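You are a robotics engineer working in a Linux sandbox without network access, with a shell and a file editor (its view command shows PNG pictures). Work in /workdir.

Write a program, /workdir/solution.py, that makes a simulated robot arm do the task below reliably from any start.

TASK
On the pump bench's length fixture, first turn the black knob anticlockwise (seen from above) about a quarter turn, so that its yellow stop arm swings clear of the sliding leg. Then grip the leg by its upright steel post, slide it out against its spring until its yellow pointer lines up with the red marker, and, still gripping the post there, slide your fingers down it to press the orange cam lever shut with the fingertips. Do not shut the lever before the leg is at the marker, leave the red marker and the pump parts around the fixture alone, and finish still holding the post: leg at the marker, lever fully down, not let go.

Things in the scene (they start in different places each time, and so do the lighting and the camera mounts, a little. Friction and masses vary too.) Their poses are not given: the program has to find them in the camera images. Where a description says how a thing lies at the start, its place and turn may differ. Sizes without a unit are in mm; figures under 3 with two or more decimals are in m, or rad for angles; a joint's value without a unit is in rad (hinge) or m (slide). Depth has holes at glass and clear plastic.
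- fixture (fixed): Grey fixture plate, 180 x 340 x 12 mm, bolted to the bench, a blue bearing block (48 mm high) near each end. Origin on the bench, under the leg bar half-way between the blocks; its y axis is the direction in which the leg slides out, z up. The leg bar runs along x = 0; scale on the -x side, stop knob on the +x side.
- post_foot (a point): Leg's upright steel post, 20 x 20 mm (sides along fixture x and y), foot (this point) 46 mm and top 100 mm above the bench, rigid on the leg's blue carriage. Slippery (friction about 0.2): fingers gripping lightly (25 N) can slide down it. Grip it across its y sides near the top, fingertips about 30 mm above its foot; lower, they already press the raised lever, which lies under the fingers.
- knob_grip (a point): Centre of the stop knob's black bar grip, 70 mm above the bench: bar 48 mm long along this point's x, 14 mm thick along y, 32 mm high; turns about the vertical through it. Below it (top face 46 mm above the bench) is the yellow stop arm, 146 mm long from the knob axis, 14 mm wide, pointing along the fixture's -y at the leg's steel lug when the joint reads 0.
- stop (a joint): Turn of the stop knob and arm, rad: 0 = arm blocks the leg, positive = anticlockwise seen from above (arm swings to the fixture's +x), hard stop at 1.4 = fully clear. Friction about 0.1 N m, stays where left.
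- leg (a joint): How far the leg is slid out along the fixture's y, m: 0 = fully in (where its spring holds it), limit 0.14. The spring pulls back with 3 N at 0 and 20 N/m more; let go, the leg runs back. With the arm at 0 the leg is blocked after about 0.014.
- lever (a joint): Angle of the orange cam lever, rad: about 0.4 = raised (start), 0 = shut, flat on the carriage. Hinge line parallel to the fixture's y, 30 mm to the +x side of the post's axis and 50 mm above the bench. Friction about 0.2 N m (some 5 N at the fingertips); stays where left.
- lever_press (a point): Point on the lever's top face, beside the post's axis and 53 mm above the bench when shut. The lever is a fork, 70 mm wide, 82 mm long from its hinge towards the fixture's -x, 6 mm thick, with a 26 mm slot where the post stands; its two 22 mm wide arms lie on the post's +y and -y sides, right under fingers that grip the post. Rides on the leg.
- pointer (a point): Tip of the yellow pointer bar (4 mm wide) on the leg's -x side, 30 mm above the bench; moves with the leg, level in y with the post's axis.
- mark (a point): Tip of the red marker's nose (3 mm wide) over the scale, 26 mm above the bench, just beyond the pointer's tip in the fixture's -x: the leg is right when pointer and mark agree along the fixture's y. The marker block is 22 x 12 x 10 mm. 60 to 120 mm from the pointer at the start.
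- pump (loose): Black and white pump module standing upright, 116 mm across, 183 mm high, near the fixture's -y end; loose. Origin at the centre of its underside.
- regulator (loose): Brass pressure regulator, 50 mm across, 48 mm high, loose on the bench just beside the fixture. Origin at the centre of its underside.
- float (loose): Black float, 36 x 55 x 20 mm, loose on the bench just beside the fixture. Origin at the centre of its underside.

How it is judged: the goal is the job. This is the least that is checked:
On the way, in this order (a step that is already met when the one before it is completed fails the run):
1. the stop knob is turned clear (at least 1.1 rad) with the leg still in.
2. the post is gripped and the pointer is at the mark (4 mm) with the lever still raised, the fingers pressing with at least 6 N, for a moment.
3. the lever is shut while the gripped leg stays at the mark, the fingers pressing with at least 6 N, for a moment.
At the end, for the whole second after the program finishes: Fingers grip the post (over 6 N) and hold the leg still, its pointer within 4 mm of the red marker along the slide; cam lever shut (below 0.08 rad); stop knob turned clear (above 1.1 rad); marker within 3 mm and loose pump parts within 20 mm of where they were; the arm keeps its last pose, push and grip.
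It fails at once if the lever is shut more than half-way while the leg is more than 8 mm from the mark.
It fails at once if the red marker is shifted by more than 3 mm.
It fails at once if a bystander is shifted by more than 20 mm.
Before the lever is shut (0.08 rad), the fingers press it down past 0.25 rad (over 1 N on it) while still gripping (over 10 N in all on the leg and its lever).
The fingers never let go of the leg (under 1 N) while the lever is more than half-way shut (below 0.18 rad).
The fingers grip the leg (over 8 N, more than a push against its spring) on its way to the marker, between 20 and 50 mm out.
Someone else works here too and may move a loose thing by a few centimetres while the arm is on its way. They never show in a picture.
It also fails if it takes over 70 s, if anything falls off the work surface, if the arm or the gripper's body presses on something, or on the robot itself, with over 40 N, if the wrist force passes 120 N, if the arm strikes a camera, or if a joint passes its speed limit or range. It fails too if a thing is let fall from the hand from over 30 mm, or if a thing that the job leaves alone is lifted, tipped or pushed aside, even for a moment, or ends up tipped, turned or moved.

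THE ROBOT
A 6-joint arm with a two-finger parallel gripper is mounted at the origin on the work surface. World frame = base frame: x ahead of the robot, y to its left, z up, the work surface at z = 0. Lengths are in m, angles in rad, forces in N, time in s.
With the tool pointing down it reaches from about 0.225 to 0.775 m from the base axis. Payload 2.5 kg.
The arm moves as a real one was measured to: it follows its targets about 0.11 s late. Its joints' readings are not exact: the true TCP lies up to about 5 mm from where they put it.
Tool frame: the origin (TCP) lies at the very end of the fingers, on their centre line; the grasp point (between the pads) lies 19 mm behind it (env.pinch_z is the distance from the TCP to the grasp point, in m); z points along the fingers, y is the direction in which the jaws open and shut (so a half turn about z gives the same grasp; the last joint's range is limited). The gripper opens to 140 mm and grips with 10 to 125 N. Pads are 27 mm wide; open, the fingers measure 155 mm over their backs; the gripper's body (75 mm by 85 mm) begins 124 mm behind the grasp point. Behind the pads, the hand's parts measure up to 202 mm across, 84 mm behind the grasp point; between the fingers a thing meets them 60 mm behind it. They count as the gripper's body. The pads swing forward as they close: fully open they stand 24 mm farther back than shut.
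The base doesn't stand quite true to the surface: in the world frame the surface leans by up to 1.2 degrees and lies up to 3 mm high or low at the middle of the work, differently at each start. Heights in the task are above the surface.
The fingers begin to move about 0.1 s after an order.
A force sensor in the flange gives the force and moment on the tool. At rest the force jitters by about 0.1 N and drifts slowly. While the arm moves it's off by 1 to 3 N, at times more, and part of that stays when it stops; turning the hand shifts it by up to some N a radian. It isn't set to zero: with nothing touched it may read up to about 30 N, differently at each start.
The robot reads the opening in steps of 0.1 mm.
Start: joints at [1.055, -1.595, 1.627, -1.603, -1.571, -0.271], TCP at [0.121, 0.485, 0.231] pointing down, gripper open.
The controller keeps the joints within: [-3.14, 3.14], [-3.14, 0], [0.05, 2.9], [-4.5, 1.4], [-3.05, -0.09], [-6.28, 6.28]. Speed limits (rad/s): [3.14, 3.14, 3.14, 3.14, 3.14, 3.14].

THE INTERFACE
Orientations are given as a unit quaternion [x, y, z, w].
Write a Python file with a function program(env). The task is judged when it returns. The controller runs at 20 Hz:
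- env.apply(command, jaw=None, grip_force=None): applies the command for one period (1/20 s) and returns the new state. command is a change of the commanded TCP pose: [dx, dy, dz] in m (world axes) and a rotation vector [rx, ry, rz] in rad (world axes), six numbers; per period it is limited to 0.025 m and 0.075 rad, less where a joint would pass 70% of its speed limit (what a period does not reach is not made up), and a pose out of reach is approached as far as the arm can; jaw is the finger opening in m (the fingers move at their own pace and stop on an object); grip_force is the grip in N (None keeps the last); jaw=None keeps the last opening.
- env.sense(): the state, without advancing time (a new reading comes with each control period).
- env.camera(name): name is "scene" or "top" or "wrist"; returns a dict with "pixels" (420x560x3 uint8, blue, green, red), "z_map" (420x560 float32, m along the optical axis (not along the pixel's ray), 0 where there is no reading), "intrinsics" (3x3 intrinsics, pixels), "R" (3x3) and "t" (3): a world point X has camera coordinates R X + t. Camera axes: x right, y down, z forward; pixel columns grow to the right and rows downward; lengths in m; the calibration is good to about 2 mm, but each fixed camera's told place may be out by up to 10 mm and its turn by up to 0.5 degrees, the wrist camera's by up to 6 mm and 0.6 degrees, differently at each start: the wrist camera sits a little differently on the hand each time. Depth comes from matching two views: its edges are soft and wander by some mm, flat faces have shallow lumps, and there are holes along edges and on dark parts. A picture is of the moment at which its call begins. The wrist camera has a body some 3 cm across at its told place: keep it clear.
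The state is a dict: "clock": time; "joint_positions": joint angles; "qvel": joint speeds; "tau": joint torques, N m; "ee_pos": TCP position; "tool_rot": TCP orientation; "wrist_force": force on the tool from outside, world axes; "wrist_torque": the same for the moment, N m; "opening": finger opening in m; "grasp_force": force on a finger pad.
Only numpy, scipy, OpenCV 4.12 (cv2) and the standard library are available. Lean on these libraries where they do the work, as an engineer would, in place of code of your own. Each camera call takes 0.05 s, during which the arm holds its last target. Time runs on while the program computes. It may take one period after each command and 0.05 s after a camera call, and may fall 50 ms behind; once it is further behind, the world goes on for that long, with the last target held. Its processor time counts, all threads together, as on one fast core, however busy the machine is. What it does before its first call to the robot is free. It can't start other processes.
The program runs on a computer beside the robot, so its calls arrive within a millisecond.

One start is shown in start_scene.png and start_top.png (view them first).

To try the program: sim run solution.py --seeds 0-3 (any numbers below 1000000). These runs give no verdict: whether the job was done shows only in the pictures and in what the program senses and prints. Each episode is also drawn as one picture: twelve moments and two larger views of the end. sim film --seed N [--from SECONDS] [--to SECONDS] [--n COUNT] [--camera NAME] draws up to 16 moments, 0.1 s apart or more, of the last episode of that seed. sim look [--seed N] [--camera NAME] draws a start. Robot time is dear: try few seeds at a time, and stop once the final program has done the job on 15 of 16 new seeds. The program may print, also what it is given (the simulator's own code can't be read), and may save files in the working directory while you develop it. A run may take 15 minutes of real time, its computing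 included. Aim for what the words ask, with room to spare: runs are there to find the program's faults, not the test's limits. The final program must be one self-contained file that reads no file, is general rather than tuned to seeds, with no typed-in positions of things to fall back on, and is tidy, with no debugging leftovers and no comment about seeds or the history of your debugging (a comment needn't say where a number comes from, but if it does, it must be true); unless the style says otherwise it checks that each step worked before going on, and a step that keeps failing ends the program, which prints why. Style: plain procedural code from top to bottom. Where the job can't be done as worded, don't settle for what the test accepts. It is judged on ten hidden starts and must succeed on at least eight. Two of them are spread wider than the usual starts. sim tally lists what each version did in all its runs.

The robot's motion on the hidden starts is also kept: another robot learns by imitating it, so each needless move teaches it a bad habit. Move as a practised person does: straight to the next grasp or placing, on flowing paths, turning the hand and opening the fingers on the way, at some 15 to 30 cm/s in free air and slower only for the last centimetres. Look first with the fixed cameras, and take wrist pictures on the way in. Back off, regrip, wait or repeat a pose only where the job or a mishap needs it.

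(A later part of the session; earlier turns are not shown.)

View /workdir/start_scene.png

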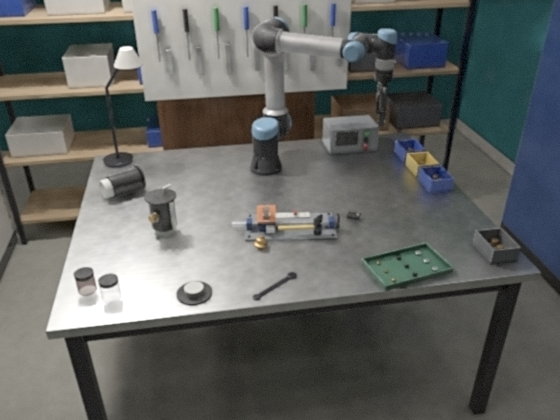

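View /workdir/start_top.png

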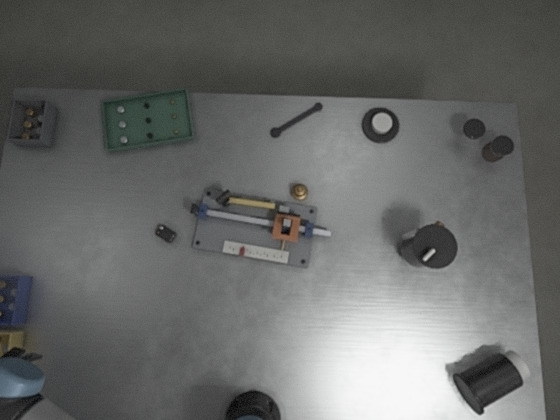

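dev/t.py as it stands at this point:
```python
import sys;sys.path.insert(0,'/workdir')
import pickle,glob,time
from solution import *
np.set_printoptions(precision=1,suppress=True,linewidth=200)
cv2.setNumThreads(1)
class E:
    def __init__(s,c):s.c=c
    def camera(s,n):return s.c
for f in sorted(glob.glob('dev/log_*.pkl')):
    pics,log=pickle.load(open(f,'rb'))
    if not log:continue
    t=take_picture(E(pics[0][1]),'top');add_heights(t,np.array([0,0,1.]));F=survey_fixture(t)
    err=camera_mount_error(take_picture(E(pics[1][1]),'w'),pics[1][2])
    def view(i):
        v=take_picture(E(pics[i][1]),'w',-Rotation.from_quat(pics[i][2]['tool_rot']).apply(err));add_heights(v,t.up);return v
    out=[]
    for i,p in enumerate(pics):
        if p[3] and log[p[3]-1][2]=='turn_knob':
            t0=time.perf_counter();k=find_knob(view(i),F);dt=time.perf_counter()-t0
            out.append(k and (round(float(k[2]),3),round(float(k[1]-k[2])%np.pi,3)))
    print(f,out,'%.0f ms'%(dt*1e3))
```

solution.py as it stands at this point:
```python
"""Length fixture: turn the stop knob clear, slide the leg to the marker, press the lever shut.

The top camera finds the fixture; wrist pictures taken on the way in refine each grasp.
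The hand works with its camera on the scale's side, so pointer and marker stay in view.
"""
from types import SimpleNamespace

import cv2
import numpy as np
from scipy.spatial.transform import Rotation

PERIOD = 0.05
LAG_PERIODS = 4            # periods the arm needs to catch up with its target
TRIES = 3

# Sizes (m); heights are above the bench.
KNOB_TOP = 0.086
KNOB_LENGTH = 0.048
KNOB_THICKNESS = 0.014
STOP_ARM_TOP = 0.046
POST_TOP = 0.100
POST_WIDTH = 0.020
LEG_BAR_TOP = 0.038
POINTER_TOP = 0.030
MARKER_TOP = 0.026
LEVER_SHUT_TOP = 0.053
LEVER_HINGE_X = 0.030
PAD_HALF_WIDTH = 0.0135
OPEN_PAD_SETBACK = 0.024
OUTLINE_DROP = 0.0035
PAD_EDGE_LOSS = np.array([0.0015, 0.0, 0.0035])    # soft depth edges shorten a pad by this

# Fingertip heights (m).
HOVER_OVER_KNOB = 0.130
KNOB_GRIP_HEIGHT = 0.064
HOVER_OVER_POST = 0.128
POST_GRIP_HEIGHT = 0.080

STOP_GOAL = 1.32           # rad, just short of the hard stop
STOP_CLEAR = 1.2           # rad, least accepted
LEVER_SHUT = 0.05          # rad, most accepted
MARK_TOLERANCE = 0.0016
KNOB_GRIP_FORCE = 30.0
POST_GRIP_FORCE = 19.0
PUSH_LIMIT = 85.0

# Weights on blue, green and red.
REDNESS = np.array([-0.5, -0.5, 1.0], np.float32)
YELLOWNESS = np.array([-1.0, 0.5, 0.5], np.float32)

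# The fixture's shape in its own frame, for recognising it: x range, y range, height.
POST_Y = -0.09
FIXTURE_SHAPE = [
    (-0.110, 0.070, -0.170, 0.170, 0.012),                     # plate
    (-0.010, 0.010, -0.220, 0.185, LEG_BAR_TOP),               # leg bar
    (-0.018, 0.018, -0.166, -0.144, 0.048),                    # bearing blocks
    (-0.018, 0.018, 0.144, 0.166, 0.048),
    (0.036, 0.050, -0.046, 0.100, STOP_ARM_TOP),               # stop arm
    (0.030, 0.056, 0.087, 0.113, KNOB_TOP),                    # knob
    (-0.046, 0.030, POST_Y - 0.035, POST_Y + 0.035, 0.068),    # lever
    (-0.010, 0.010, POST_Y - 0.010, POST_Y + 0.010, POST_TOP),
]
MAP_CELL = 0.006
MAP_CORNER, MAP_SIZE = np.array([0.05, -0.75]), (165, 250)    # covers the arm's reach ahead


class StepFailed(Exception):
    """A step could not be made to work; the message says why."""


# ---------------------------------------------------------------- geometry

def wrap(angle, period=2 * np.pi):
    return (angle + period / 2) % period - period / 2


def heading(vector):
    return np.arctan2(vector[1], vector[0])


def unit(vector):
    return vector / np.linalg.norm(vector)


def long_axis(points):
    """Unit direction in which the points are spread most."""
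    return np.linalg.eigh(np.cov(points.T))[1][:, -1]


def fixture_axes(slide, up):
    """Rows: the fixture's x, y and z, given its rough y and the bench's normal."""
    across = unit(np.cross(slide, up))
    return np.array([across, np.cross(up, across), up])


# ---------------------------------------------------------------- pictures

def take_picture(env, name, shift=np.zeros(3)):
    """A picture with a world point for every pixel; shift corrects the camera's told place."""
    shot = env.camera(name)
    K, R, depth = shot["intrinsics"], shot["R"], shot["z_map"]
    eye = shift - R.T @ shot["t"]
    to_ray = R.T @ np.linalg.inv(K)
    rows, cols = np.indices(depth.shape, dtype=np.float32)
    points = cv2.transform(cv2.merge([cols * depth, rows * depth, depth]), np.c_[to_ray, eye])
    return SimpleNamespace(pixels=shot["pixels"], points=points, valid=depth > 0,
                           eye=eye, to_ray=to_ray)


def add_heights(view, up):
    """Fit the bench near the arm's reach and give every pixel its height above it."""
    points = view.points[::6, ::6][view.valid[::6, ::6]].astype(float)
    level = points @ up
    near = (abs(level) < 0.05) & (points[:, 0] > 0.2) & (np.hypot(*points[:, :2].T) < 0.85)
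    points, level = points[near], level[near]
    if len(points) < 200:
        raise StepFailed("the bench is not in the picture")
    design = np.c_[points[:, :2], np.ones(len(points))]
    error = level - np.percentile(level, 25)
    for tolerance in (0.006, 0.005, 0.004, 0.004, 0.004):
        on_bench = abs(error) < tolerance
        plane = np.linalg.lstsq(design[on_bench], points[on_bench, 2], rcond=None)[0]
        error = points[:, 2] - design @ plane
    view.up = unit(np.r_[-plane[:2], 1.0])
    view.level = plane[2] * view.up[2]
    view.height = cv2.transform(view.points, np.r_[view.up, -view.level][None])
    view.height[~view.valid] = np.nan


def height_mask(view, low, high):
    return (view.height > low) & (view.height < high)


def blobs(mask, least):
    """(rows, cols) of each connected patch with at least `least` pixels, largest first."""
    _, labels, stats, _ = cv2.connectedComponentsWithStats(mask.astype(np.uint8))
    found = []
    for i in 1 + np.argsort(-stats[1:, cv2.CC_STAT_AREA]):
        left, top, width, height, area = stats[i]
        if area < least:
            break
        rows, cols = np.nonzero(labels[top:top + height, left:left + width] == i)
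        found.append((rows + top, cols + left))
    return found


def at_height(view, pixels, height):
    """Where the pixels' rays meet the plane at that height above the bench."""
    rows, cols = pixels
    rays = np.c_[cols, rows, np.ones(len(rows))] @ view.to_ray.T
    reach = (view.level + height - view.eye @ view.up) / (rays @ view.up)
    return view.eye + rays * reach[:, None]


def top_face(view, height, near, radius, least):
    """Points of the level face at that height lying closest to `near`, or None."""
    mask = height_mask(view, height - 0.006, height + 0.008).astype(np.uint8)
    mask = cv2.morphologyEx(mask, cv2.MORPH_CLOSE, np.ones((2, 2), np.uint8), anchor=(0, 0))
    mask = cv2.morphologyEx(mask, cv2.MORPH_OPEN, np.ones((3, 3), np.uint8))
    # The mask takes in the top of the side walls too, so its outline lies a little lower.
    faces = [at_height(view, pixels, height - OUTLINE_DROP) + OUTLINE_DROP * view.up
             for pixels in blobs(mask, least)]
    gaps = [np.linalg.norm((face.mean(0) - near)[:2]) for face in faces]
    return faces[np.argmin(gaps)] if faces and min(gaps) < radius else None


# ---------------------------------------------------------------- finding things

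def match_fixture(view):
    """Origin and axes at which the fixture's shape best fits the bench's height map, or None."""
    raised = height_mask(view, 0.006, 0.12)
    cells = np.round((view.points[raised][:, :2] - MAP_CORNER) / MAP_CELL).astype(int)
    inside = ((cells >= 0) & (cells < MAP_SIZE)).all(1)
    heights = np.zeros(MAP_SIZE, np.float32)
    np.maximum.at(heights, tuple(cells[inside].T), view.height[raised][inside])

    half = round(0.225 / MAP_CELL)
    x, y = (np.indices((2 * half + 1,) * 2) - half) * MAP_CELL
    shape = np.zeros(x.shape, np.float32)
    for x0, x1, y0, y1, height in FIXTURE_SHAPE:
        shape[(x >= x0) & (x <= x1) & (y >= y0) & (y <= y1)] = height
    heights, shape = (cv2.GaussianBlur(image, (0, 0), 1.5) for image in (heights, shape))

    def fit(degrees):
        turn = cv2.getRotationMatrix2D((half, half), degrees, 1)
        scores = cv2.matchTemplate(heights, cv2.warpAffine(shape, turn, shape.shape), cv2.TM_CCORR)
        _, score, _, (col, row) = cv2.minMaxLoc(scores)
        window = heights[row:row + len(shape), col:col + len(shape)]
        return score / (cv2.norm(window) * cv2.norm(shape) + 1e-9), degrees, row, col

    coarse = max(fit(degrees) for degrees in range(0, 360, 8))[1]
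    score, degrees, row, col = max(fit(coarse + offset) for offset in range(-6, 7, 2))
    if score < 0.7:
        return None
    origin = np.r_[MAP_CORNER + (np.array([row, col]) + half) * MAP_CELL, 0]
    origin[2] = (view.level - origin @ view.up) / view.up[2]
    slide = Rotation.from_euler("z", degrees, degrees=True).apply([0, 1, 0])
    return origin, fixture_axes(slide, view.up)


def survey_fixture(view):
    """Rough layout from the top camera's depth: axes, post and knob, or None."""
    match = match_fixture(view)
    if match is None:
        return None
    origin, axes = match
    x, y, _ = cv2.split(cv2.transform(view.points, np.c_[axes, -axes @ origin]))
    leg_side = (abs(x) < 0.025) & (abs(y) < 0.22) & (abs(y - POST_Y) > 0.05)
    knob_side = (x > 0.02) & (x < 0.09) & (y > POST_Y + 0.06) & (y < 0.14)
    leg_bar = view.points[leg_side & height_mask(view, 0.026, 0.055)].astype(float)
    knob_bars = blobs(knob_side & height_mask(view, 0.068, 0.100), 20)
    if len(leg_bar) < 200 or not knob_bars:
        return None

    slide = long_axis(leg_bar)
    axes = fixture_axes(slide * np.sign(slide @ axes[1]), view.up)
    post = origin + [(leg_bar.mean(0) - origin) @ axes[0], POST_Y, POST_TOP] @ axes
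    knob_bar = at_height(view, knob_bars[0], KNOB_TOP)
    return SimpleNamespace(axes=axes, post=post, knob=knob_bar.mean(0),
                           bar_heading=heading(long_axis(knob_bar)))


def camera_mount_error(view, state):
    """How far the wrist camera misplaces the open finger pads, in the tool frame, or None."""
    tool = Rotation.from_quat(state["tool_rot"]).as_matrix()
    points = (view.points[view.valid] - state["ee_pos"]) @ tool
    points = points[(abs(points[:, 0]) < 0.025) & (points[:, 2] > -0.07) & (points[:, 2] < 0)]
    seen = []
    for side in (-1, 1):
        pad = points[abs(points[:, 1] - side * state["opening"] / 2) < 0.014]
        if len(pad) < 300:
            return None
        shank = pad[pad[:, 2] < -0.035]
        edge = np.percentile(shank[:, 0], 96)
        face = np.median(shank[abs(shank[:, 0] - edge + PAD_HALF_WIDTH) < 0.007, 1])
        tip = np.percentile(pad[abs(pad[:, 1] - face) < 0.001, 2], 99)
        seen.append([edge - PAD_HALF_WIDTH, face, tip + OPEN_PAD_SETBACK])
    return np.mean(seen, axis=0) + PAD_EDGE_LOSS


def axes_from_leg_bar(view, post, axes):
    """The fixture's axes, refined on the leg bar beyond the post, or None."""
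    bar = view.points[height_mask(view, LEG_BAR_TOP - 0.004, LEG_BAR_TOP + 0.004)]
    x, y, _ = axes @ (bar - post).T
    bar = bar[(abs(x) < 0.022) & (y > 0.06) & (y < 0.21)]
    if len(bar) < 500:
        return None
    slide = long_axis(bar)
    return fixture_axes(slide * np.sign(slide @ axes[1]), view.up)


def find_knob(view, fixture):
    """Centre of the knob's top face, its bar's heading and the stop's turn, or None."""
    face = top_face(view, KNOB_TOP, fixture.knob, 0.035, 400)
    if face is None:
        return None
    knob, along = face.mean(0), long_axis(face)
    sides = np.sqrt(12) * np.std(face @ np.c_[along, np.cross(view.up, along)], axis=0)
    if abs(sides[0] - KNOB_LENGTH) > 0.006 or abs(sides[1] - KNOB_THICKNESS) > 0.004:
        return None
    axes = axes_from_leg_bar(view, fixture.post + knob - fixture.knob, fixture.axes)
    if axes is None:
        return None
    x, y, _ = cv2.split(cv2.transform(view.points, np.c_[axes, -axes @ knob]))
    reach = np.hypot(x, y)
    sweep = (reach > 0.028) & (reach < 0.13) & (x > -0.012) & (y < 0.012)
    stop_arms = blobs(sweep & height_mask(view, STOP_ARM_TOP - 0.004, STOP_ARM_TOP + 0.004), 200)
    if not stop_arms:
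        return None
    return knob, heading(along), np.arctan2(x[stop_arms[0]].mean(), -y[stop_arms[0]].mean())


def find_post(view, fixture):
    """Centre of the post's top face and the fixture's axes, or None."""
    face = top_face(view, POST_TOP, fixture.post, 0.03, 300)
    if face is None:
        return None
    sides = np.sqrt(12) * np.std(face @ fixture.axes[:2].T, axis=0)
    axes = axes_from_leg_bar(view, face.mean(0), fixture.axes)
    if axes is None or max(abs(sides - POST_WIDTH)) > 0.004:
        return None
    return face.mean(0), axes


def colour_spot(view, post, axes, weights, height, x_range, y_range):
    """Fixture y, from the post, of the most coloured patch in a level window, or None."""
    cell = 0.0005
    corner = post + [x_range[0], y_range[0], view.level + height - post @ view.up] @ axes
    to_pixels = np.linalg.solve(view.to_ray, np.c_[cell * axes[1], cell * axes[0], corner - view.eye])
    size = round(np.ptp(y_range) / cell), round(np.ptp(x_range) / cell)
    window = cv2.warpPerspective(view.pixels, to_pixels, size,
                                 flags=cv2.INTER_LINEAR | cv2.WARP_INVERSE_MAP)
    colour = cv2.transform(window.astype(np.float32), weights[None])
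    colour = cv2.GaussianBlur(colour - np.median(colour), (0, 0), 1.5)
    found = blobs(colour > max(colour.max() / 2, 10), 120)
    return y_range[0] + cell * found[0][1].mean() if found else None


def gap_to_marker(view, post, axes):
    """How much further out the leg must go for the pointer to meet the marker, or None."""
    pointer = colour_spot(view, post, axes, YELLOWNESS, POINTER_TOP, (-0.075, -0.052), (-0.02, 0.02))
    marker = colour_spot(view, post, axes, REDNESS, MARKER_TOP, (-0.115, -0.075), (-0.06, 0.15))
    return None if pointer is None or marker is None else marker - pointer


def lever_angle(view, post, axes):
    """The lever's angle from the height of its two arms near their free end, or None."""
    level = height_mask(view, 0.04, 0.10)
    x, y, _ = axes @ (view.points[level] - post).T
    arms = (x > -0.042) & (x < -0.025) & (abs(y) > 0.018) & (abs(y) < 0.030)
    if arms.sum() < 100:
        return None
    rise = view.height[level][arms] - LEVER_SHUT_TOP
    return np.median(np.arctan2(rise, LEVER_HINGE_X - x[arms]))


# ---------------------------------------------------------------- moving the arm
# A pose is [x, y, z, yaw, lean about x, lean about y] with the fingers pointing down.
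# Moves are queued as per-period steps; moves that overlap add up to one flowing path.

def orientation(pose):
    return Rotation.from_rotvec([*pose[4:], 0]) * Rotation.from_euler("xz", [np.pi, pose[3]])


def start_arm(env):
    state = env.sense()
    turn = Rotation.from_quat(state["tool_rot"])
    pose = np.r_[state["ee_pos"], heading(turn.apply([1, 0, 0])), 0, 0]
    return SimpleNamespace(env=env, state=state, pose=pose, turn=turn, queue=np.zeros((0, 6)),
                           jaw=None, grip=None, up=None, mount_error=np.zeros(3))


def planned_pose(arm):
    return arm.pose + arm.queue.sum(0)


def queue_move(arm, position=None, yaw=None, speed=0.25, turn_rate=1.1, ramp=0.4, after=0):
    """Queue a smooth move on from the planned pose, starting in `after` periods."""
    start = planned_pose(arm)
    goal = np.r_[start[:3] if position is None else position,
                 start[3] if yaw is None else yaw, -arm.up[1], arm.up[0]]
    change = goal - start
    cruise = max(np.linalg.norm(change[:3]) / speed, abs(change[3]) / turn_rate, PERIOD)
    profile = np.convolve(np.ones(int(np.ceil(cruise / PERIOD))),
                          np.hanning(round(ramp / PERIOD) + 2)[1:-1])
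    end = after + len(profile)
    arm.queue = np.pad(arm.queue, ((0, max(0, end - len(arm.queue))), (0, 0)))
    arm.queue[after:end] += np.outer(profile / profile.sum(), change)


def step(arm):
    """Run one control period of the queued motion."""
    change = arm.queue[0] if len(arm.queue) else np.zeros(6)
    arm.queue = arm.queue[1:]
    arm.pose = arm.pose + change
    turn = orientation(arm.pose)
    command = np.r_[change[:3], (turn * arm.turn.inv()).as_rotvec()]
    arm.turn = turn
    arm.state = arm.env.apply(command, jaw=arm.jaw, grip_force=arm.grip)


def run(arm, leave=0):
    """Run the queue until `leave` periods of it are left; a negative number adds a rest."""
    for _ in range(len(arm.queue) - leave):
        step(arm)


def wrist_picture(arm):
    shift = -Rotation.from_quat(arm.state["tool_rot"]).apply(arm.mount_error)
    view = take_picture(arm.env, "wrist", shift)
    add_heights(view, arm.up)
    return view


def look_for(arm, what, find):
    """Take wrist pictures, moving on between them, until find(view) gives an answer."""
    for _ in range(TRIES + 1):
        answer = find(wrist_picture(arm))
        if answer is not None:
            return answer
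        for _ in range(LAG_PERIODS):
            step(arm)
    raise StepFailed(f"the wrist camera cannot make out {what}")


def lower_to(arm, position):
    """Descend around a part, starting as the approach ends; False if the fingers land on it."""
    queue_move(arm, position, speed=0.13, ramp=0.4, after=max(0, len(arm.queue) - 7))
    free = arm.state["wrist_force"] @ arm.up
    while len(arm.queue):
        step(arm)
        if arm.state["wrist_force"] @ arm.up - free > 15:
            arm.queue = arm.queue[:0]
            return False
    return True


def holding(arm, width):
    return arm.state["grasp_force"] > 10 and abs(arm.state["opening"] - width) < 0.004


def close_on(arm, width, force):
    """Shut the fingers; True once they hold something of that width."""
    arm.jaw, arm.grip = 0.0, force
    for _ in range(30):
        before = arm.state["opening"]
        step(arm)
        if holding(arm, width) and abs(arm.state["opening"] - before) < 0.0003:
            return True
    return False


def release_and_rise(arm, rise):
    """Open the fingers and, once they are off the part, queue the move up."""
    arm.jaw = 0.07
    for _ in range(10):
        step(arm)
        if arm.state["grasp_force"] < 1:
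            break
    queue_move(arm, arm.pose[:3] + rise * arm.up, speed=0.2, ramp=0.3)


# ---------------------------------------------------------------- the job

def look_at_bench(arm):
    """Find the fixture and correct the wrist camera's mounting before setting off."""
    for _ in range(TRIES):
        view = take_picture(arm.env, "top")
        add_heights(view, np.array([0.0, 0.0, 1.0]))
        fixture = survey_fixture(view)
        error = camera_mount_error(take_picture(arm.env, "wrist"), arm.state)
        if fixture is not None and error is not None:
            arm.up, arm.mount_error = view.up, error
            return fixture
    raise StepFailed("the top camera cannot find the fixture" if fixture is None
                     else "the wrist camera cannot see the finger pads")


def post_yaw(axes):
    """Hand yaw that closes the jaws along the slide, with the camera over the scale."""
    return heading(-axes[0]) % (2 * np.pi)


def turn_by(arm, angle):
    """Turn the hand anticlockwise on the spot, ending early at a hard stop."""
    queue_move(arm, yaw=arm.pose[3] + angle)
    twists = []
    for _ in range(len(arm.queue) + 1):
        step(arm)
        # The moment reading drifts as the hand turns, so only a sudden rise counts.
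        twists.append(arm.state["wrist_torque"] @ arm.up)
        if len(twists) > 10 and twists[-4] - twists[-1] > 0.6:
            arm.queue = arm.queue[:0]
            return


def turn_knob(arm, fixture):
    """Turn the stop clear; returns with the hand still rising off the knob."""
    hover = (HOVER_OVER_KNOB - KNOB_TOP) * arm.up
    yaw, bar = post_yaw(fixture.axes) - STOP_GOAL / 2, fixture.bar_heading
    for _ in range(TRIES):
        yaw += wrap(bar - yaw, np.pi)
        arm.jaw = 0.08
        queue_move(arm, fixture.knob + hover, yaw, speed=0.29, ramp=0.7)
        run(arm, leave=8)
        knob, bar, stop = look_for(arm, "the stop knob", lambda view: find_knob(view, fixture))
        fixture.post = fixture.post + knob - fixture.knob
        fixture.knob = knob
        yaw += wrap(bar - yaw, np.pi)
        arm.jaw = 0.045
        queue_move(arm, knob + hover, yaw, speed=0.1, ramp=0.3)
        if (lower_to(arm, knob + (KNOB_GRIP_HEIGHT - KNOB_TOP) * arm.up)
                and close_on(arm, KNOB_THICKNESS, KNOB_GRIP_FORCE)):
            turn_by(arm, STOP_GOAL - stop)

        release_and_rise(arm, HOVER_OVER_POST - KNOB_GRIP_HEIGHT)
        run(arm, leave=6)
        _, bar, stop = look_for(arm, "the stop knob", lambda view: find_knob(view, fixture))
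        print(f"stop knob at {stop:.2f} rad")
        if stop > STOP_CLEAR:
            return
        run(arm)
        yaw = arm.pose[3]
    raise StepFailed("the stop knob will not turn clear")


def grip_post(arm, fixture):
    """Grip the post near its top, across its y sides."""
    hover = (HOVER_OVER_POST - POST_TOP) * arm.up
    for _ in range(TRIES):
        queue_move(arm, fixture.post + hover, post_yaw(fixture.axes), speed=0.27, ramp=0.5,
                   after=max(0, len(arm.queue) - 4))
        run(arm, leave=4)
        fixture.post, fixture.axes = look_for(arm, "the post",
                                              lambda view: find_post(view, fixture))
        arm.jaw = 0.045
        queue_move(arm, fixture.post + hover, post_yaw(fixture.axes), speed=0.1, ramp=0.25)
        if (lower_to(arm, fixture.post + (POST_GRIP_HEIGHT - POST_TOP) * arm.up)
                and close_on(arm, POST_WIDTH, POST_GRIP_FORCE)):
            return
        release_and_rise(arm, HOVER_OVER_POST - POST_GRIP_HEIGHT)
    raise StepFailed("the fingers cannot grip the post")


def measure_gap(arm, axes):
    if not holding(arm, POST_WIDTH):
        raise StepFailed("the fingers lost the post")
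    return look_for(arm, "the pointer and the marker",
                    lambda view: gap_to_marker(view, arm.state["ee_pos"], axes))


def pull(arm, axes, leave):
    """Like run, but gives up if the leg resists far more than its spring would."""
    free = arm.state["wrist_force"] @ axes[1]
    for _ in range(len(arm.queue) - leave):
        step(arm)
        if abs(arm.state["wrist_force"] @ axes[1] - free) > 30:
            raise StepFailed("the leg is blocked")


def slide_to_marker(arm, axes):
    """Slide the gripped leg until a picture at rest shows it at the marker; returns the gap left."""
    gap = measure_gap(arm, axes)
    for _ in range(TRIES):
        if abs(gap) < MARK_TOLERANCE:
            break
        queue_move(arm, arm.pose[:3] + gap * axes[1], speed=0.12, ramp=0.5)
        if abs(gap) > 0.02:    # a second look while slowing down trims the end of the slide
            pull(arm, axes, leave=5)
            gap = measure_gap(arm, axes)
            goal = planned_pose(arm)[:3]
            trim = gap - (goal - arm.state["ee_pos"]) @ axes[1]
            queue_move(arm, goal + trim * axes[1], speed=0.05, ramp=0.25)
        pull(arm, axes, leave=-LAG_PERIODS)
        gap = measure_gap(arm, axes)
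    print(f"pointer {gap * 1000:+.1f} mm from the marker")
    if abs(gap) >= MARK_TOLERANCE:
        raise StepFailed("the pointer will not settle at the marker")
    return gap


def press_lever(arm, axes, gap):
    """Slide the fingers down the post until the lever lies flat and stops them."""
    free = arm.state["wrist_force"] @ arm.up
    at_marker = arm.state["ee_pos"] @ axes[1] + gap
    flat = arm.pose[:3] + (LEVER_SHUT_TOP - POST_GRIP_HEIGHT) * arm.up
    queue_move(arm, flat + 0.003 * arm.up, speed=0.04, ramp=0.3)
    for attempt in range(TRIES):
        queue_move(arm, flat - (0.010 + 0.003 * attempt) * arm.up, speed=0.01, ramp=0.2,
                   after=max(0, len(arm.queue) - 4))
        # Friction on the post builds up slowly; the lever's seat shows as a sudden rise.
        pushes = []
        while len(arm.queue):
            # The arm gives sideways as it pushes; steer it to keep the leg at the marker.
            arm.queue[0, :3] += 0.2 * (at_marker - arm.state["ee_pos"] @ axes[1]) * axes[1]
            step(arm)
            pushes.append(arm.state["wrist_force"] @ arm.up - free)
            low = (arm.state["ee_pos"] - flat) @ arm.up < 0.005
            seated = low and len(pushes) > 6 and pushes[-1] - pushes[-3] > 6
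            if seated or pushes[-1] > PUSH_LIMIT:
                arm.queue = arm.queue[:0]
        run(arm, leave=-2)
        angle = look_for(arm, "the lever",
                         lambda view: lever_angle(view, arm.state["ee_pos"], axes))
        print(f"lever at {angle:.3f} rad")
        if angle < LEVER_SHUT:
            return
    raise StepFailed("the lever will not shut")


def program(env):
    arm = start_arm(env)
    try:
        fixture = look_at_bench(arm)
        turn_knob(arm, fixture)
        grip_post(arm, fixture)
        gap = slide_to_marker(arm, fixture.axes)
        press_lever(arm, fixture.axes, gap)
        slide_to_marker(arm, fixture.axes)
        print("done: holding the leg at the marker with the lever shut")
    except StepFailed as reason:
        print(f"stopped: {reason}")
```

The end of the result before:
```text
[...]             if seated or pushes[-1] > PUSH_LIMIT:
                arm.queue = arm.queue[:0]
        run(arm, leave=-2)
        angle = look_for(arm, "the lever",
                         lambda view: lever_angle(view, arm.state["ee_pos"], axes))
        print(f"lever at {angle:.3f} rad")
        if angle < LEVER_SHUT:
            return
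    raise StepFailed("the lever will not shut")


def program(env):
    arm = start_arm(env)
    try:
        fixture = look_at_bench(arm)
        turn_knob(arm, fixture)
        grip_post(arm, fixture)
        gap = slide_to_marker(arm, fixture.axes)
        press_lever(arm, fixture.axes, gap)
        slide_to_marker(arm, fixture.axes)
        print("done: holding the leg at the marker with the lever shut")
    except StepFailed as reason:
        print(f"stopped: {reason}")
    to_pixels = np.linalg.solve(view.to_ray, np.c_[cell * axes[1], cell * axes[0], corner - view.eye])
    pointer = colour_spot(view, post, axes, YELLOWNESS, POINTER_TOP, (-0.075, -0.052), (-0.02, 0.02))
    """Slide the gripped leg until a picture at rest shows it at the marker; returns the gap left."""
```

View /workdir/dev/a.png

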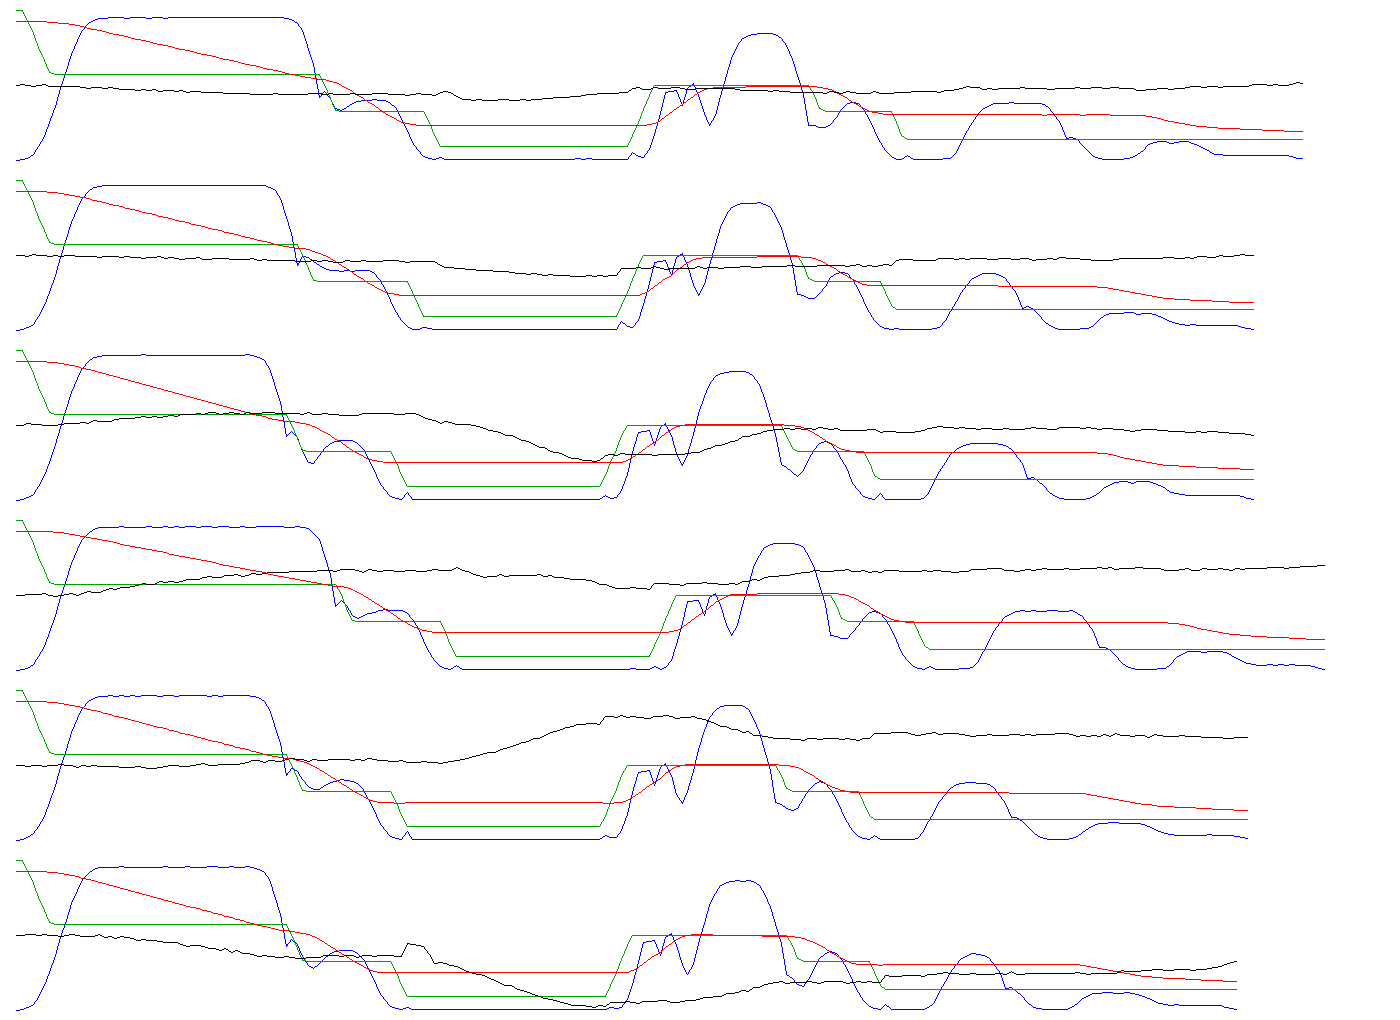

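```bash
cd /workdir; python3 - <<'E'
s=open('solution.py').read()
def r(a,b):
    global s
    assert s.count(a)==1,a
    s=s.replace(a,b)
r('''    mask = cv2.morphologyEx(mask, cv2.MORPH_CLOSE, np.ones((2, 2), np.uint8), anchor=(0, 0))
    mask = cv2.morphologyEx(mask, cv2.MORPH_OPEN, np.ones((3, 3), np.uint8))
''','''    for operation in (cv2.MORPH_CLOSE, cv2.MORPH_OPEN):
        mask = cv2.morphologyEx(mask, operation, np.ones((3, 3), np.uint8))
''')
r('''    to_pixels = np.linalg.solve(view.to_ray, np.c_[cell * axes[1], cell * axes[0], corner - view.eye])
''','''    to_world = np.c_[cell * axes[1], cell * axes[0], corner - view.eye]
''')
r("view.pixels, to_pixels, size,","view.pixels, np.linalg.solve(view.to_ray, to_world), size,")
r('''POINTER_TOP, (-0.075, -0.052), (-0.02, 0.02))''','''POINTER_TOP, *POINTER_WINDOW)''')
r('''MARKER_TOP, (-0.115, -0.075), (-0.06, 0.15))''','''MARKER_TOP, *MARKER_WINDOW)''')
r("# The fixture's shape in","""# Where to look, from the post: fixture x range, fixture y range.
POINTER_WINDOW = (-0.075, -0.052), (-0.02, 0.02)
MARKER_WINDOW = (-0.115, -0.075), (-0.06, 0.15)

# The fixture's shape in""")
r("Slide the gripped leg until a picture at rest shows it at the marker; returns the gap left.","Slide the gripped leg until a picture at rest shows it at the marker; returns the gap.")
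r('''MARK_TOLERANCE = 0.0016
KNOB_GRIP_FORCE = 30.0
POST_GRIP_FORCE = 19.0
PUSH_LIMIT = 85.0''','''MARK_TOLERANCE = 0.0016    # m
KNOB_GRIP_FORCE = 30.0     # N
POST_GRIP_FORCE = 19.0     # N, light enough to slide down the post
PUSH_LIMIT = 85.0          # N, most the hand may push down with''')
open('solution.py','w').write(s)
E
awk 'length>100' solution.py; python3 dev/t.py; sim run solution.py --seeds 100-107 | grep -v -e printed
```

```text
dev/log_-0.0125.pkl [(0.058, 2.598), (1.323, 2.584)] 4 ms
dev/log_-0.0608.pkl [(0.035, 2.175), (1.348, 2.119)] 4 ms
dev/log_-0.0654.pkl [(-0.004, 2.251), (1.364, 2.205)] 4 ms
dev/log_-0.0675.pkl [(0.016, 2.403), (1.373, 2.345)] 4 ms
dev/log_0.0036.pkl [(0.005, 2.25), (1.346, 2.205)] 4 ms
dev/log_0.0150.pkl [(-0.021, 2.328), (1.339, 2.307)] 4 ms
seed 100: ran (13.25 s)
  peaks (forces smoothed over 0.04 s; joint_speed as a share of its limit): {'wrist_N': 64.84, 'joint_speed': 0.35}
    stop knob at 1.37 rad
    pointer -0.4 mm from the marker
    lever at 0.001 rad
    pointer -0.5 mm from the marker
    done: holding the leg at the marker with the lever shut
seed 101: ran (13.15 s)
  peaks (forces smoothed over 0.04 s; joint_speed as a share of its limit): {'wrist_N': 62.94, 'joint_speed': 0.35}
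    stop knob at 1.39 rad
    pointer +0.8 mm from the marker
    lever at -0.004 rad
    pointer +0.0 mm from the marker
    done: holding the leg at the marker with the lever shut
seed 102: ran (13.3 s)
  peaks (forces smoothed over 0.04 s; joint_speed as a share of its limit): {'wrist_N': 68.8, 'joint_speed': 0.35}
    stop knob at 1.41 rad
    pointer +0.8 mm from the marker
    lever at -0.008 rad
    pointer +0.5 mm from the marker
    done: holding the leg at the marker with the lever shut
seed 103: ran (13.5 s)
  peaks (forces smoothed over 0.04 s; joint_speed as a share of its limit): {'wrist_N': 61.85, 'joint_speed': 0.37}
    stop knob at 1.41 rad
    pointer +0.9 mm from the marker
    lever at -0.007 rad
    pointer +0.5 mm from the marker
    done: holding the leg at the marker with the lever shut
seed 104: ran (13.2 s)
  peaks (forces smoothed over 0.04 s; joint_speed as a share of its limit): {'wrist_N': 57.77, 'joint_speed': 0.34}
    stop knob at 1.37 rad
    pointer +0.8 mm from the marker
    lever at 0.004 rad
    pointer -0.4 mm from the marker
    done: holding the leg at the marker with the lever shut
seed 105: ran (13.1 s)
  peaks (forces smoothed over 0.04 s; joint_speed as a share of its limit): {'wrist_N': 64.52, 'joint_speed': 0.35}
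    stop knob at 1.38 rad
    pointer +0.5 mm from the marker
    lever at -0.007 rad
    pointer +0.4 mm from the marker
    done: holding the leg at the marker with the lever shut
seed 106: ran (13.55 s)
  peaks (forces smoothed over 0.04 s; joint_speed as a share of its limit): {'wrist_N': 62.87, 'joint_speed': 0.36}
    stop knob at 1.38 rad
    pointer +1.1 mm from the marker
    lever at -0.003 rad
    pointer +0.6 mm from the marker
    done: holding the leg at the marker with the lever shut
seed 107: ran (13.1 s)
  peaks (forces smoothed over 0.04 s; joint_speed as a share of its limit): {'wrist_N': 63.9, 'joint_speed': 0.38}
    stop knob at 1.36 rad
    pointer +0.8 mm from the marker
    lever at -0.005 rad
    pointer +0.3 mm from the marker
    done: holding the leg at the marker with the lever shut
seed 100 drawn, picture: /workdir/pics/film_30_100.png
seed 101 drawn, picture: /workdir/pics/film_30_101.png
seed 102 drawn, picture: /workdir/pics/film_30_102.png
seed 103 drawn, picture: /workdir/pics/film_30_103.png
seed 104 drawn, picture: /workdir/pics/film_30_104.png
seed 105 drawn, picture: /workdir/pics/film_30_105.png
seed 106 drawn, picture: /workdir/pics/film_30_106.png
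seed 107 drawn, picture: /workdir/pics/film_30_107.png
8 run
```

```bash
cd /workdir; sim run solution.py --seeds 5000-5007 | grep -v -e printed -e drawn; python3 - <<'E'
import cv2,glob,numpy as np,re
fs=[f for f in sorted(glob.glob('pics/film_*')) if int(re.findall(r'_(\d+)\.png',f)[0])>=100];print(len(fs))
I=[cv2.resize(cv2.imread(f)[675:,:600],(500,375)) for f in fs]
cv2.imwrite('dev/a.png',np.vstack([np.hstack(I[k:k+4]) for k in range(0,16,4)]))
I=[cv2.resize(cv2.imread(f)[675:,600:][60:340,100:500],(500,350)) for f in fs]
cv2.imwrite('dev/b.png',np.vstack([np.hstack(I[k:k+4]) for k in range(0,16,4)]))
E
sim tally
```

View /workdir/dev/a.png

View /workdir/dev/b.png

```text
seed 5000: ran (12.7 s)
  peaks (forces smoothed over 0.04 s; joint_speed as a share of its limit): {'wrist_N': 62.33, 'joint_speed': 0.35}
    stop knob at 1.33 rad
    pointer +0.6 mm from the marker
    lever at -0.001 rad
    pointer -0.5 mm from the marker
    done: holding the leg at the marker with the lever shut
seed 5001: ran (13.35 s)
  peaks (forces smoothed over 0.04 s; joint_speed as a share of its limit): {'wrist_N': 61.29, 'joint_speed': 0.36}
    stop knob at 1.35 rad
    pointer +0.8 mm from the marker
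    lever at -0.003 rad
    pointer +0.2 mm from the marker
    done: holding the leg at the marker with the lever shut
seed 5002: ran (12.95 s)
  peaks (forces smoothed over 0.04 s; joint_speed as a share of its limit): {'wrist_N': 64.83, 'joint_speed': 0.35}
    stop knob at 1.37 rad
    pointer +0.8 mm from the marker
    lever at -0.004 rad
    pointer -0.0 mm from the marker
    done: holding the leg at the marker with the lever shut
seed 5003: ran (13.3 s)
  peaks (forces smoothed over 0.04 s; joint_speed as a share of its limit): {'wrist_N': 62.56, 'joint_speed': 0.35}
    stop knob at 1.34 rad
    pointer +0.5 mm from the marker
    lever at -0.005 rad
    pointer +0.2 mm from the marker
    done: holding the leg at the marker with the lever shut
seed 5004: ran (12.95 s)
  peaks (forces smoothed over 0.04 s; joint_speed as a share of its limit): {'wrist_N': 63.6, 'joint_speed': 0.38}
    stop knob at 1.36 rad
    pointer +0.3 mm from the marker
    lever at -0.002 rad
    pointer +0.5 mm from the marker
    done: holding the leg at the marker with the lever shut
seed 5005: ran (13.2 s)
  peaks (forces smoothed over 0.04 s; joint_speed as a share of its limit): {'wrist_N': 69.22, 'joint_speed': 0.39}
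    stop knob at 1.31 rad
    pointer +0.9 mm from the marker
    lever at -0.001 rad
    pointer -0.0 mm from the marker
    done: holding the leg at the marker with the lever shut
seed 5006: ran (12.75 s)
  peaks (forces smoothed over 0.04 s; joint_speed as a share of its limit): {'wrist_N': 62.19, 'joint_speed': 0.39}
    stop knob at 1.38 rad
    pointer +0.5 mm from the marker
    lever at 0.001 rad
    pointer +0.3 mm from the marker
    done: holding the leg at the marker with the lever shut
seed 5007: ran (12.7 s)
  peaks (forces smoothed over 0.04 s; joint_speed as a share of its limit): {'wrist_N': 68.34, 'joint_speed': 0.35}
    stop knob at 1.32 rad
    pointer +0.9 mm from the marker
    lever at -0.003 rad
    pointer +0.4 mm from the marker
    done: holding the leg at the marker with the lever shut
8 run
16
version 1, dev/dump.py: 4 runs, on seeds 0-3; peak wrist force 0 N, highest fall 0 mm, largest shift of a thing to be left alone 0 mm
version 2, dev/fly.py: 3 runs, on seeds 0-2; peak wrist force 3 N, highest fall 0 mm, largest shift of a thing to be left alone 0 mm
version 3, dev/logged.py: 1 runs, on seeds 0; peak wrist force 63 N, highest fall 0 mm, largest shift of a thing to be left alone 0 mm
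version 4, dev/logged.py: 2 runs, on seeds 1-2; peak wrist force 72 N, highest fall 0 mm, largest shift of a thing to be left alone 0 mm
version 5, dev/logged.py: 6 runs, on seeds 3-8; peak wrist force 72 N, highest fall 0 mm, largest shift of a thing to be left alone 0 mm
version 6, dev/logged.py: 6 runs, on seeds 5-6,9-12; peak wrist force 72 N, highest fall 0 mm, largest shift of a thing to be left alone 0 mm
version 7, solution.py as it stands: 16 runs, on seeds 100-107,5000-5007; peak wrist force 69 N, highest fall 0 mm, largest shift of a thing to be left alone 0 mm
```

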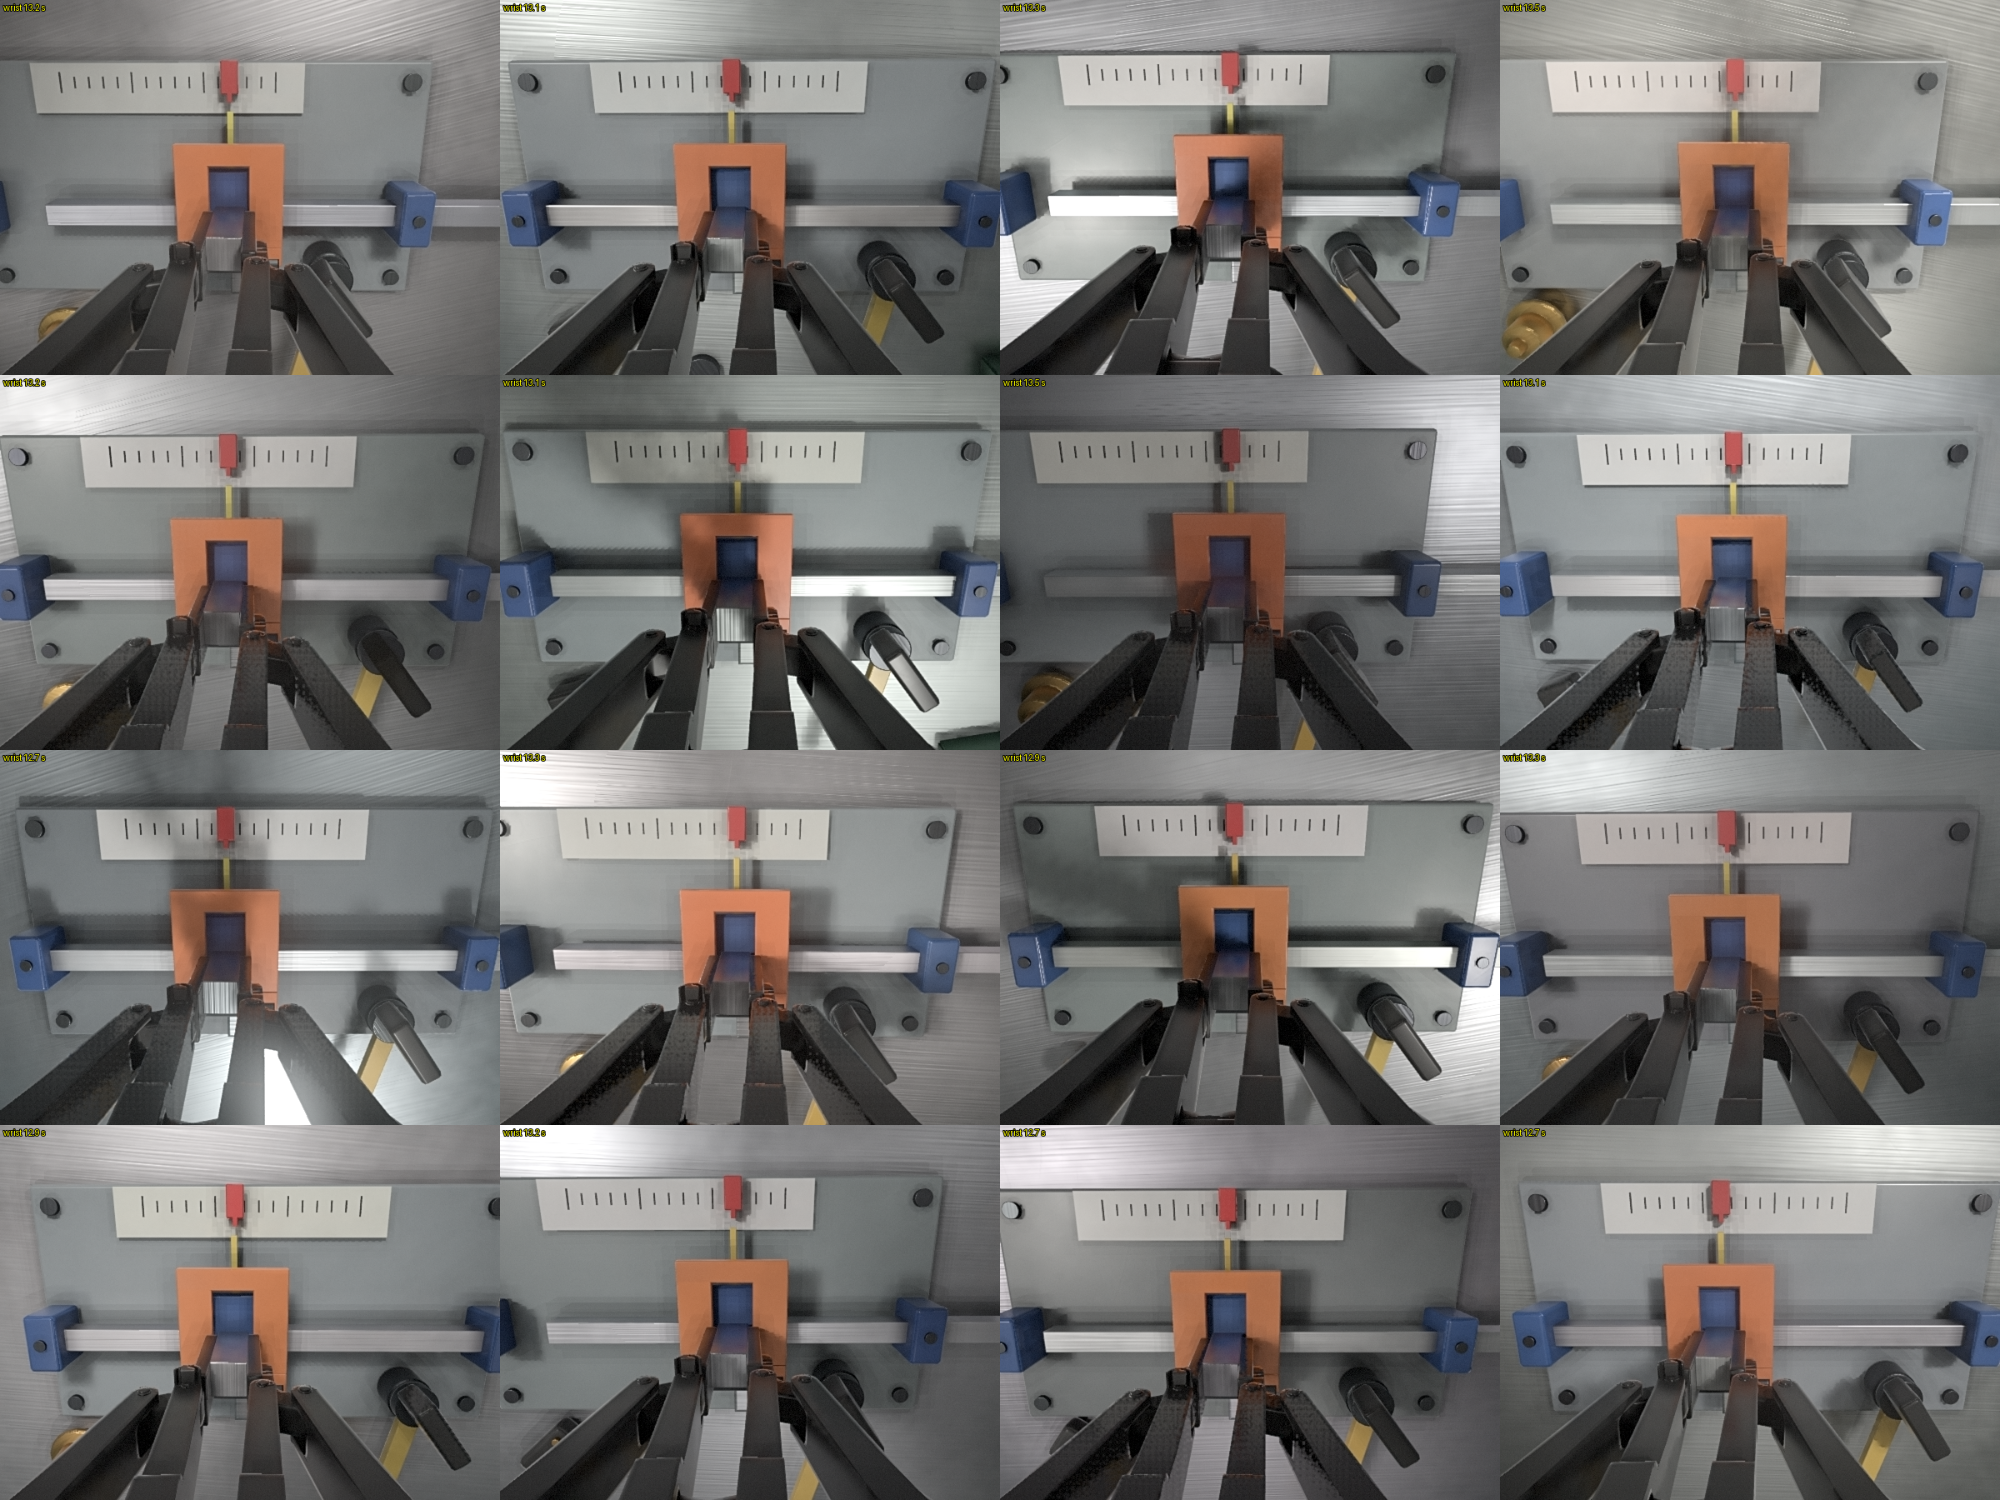

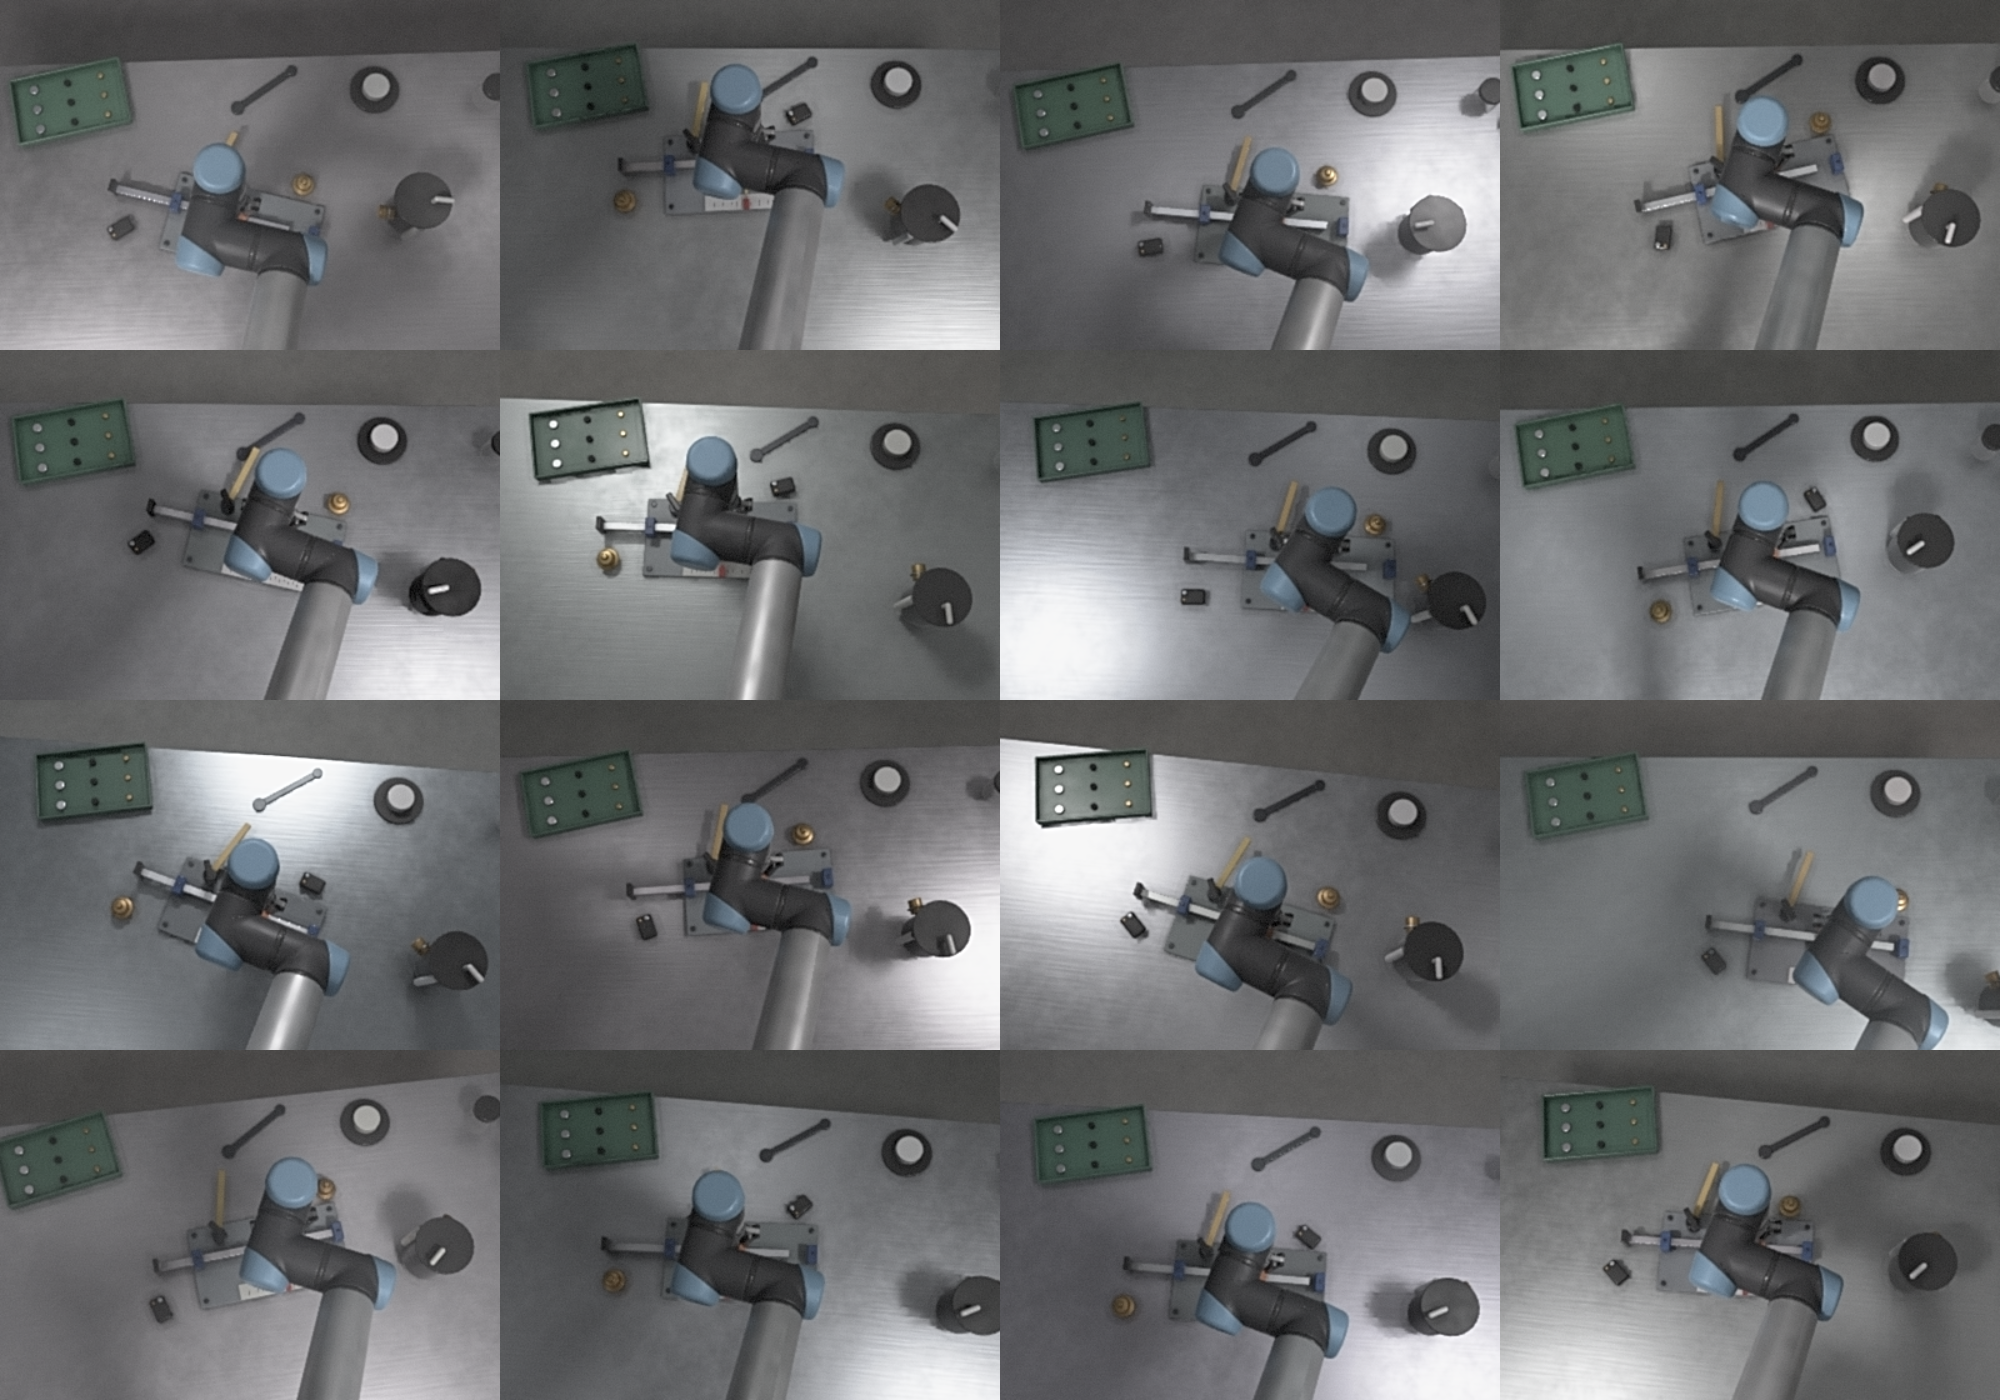

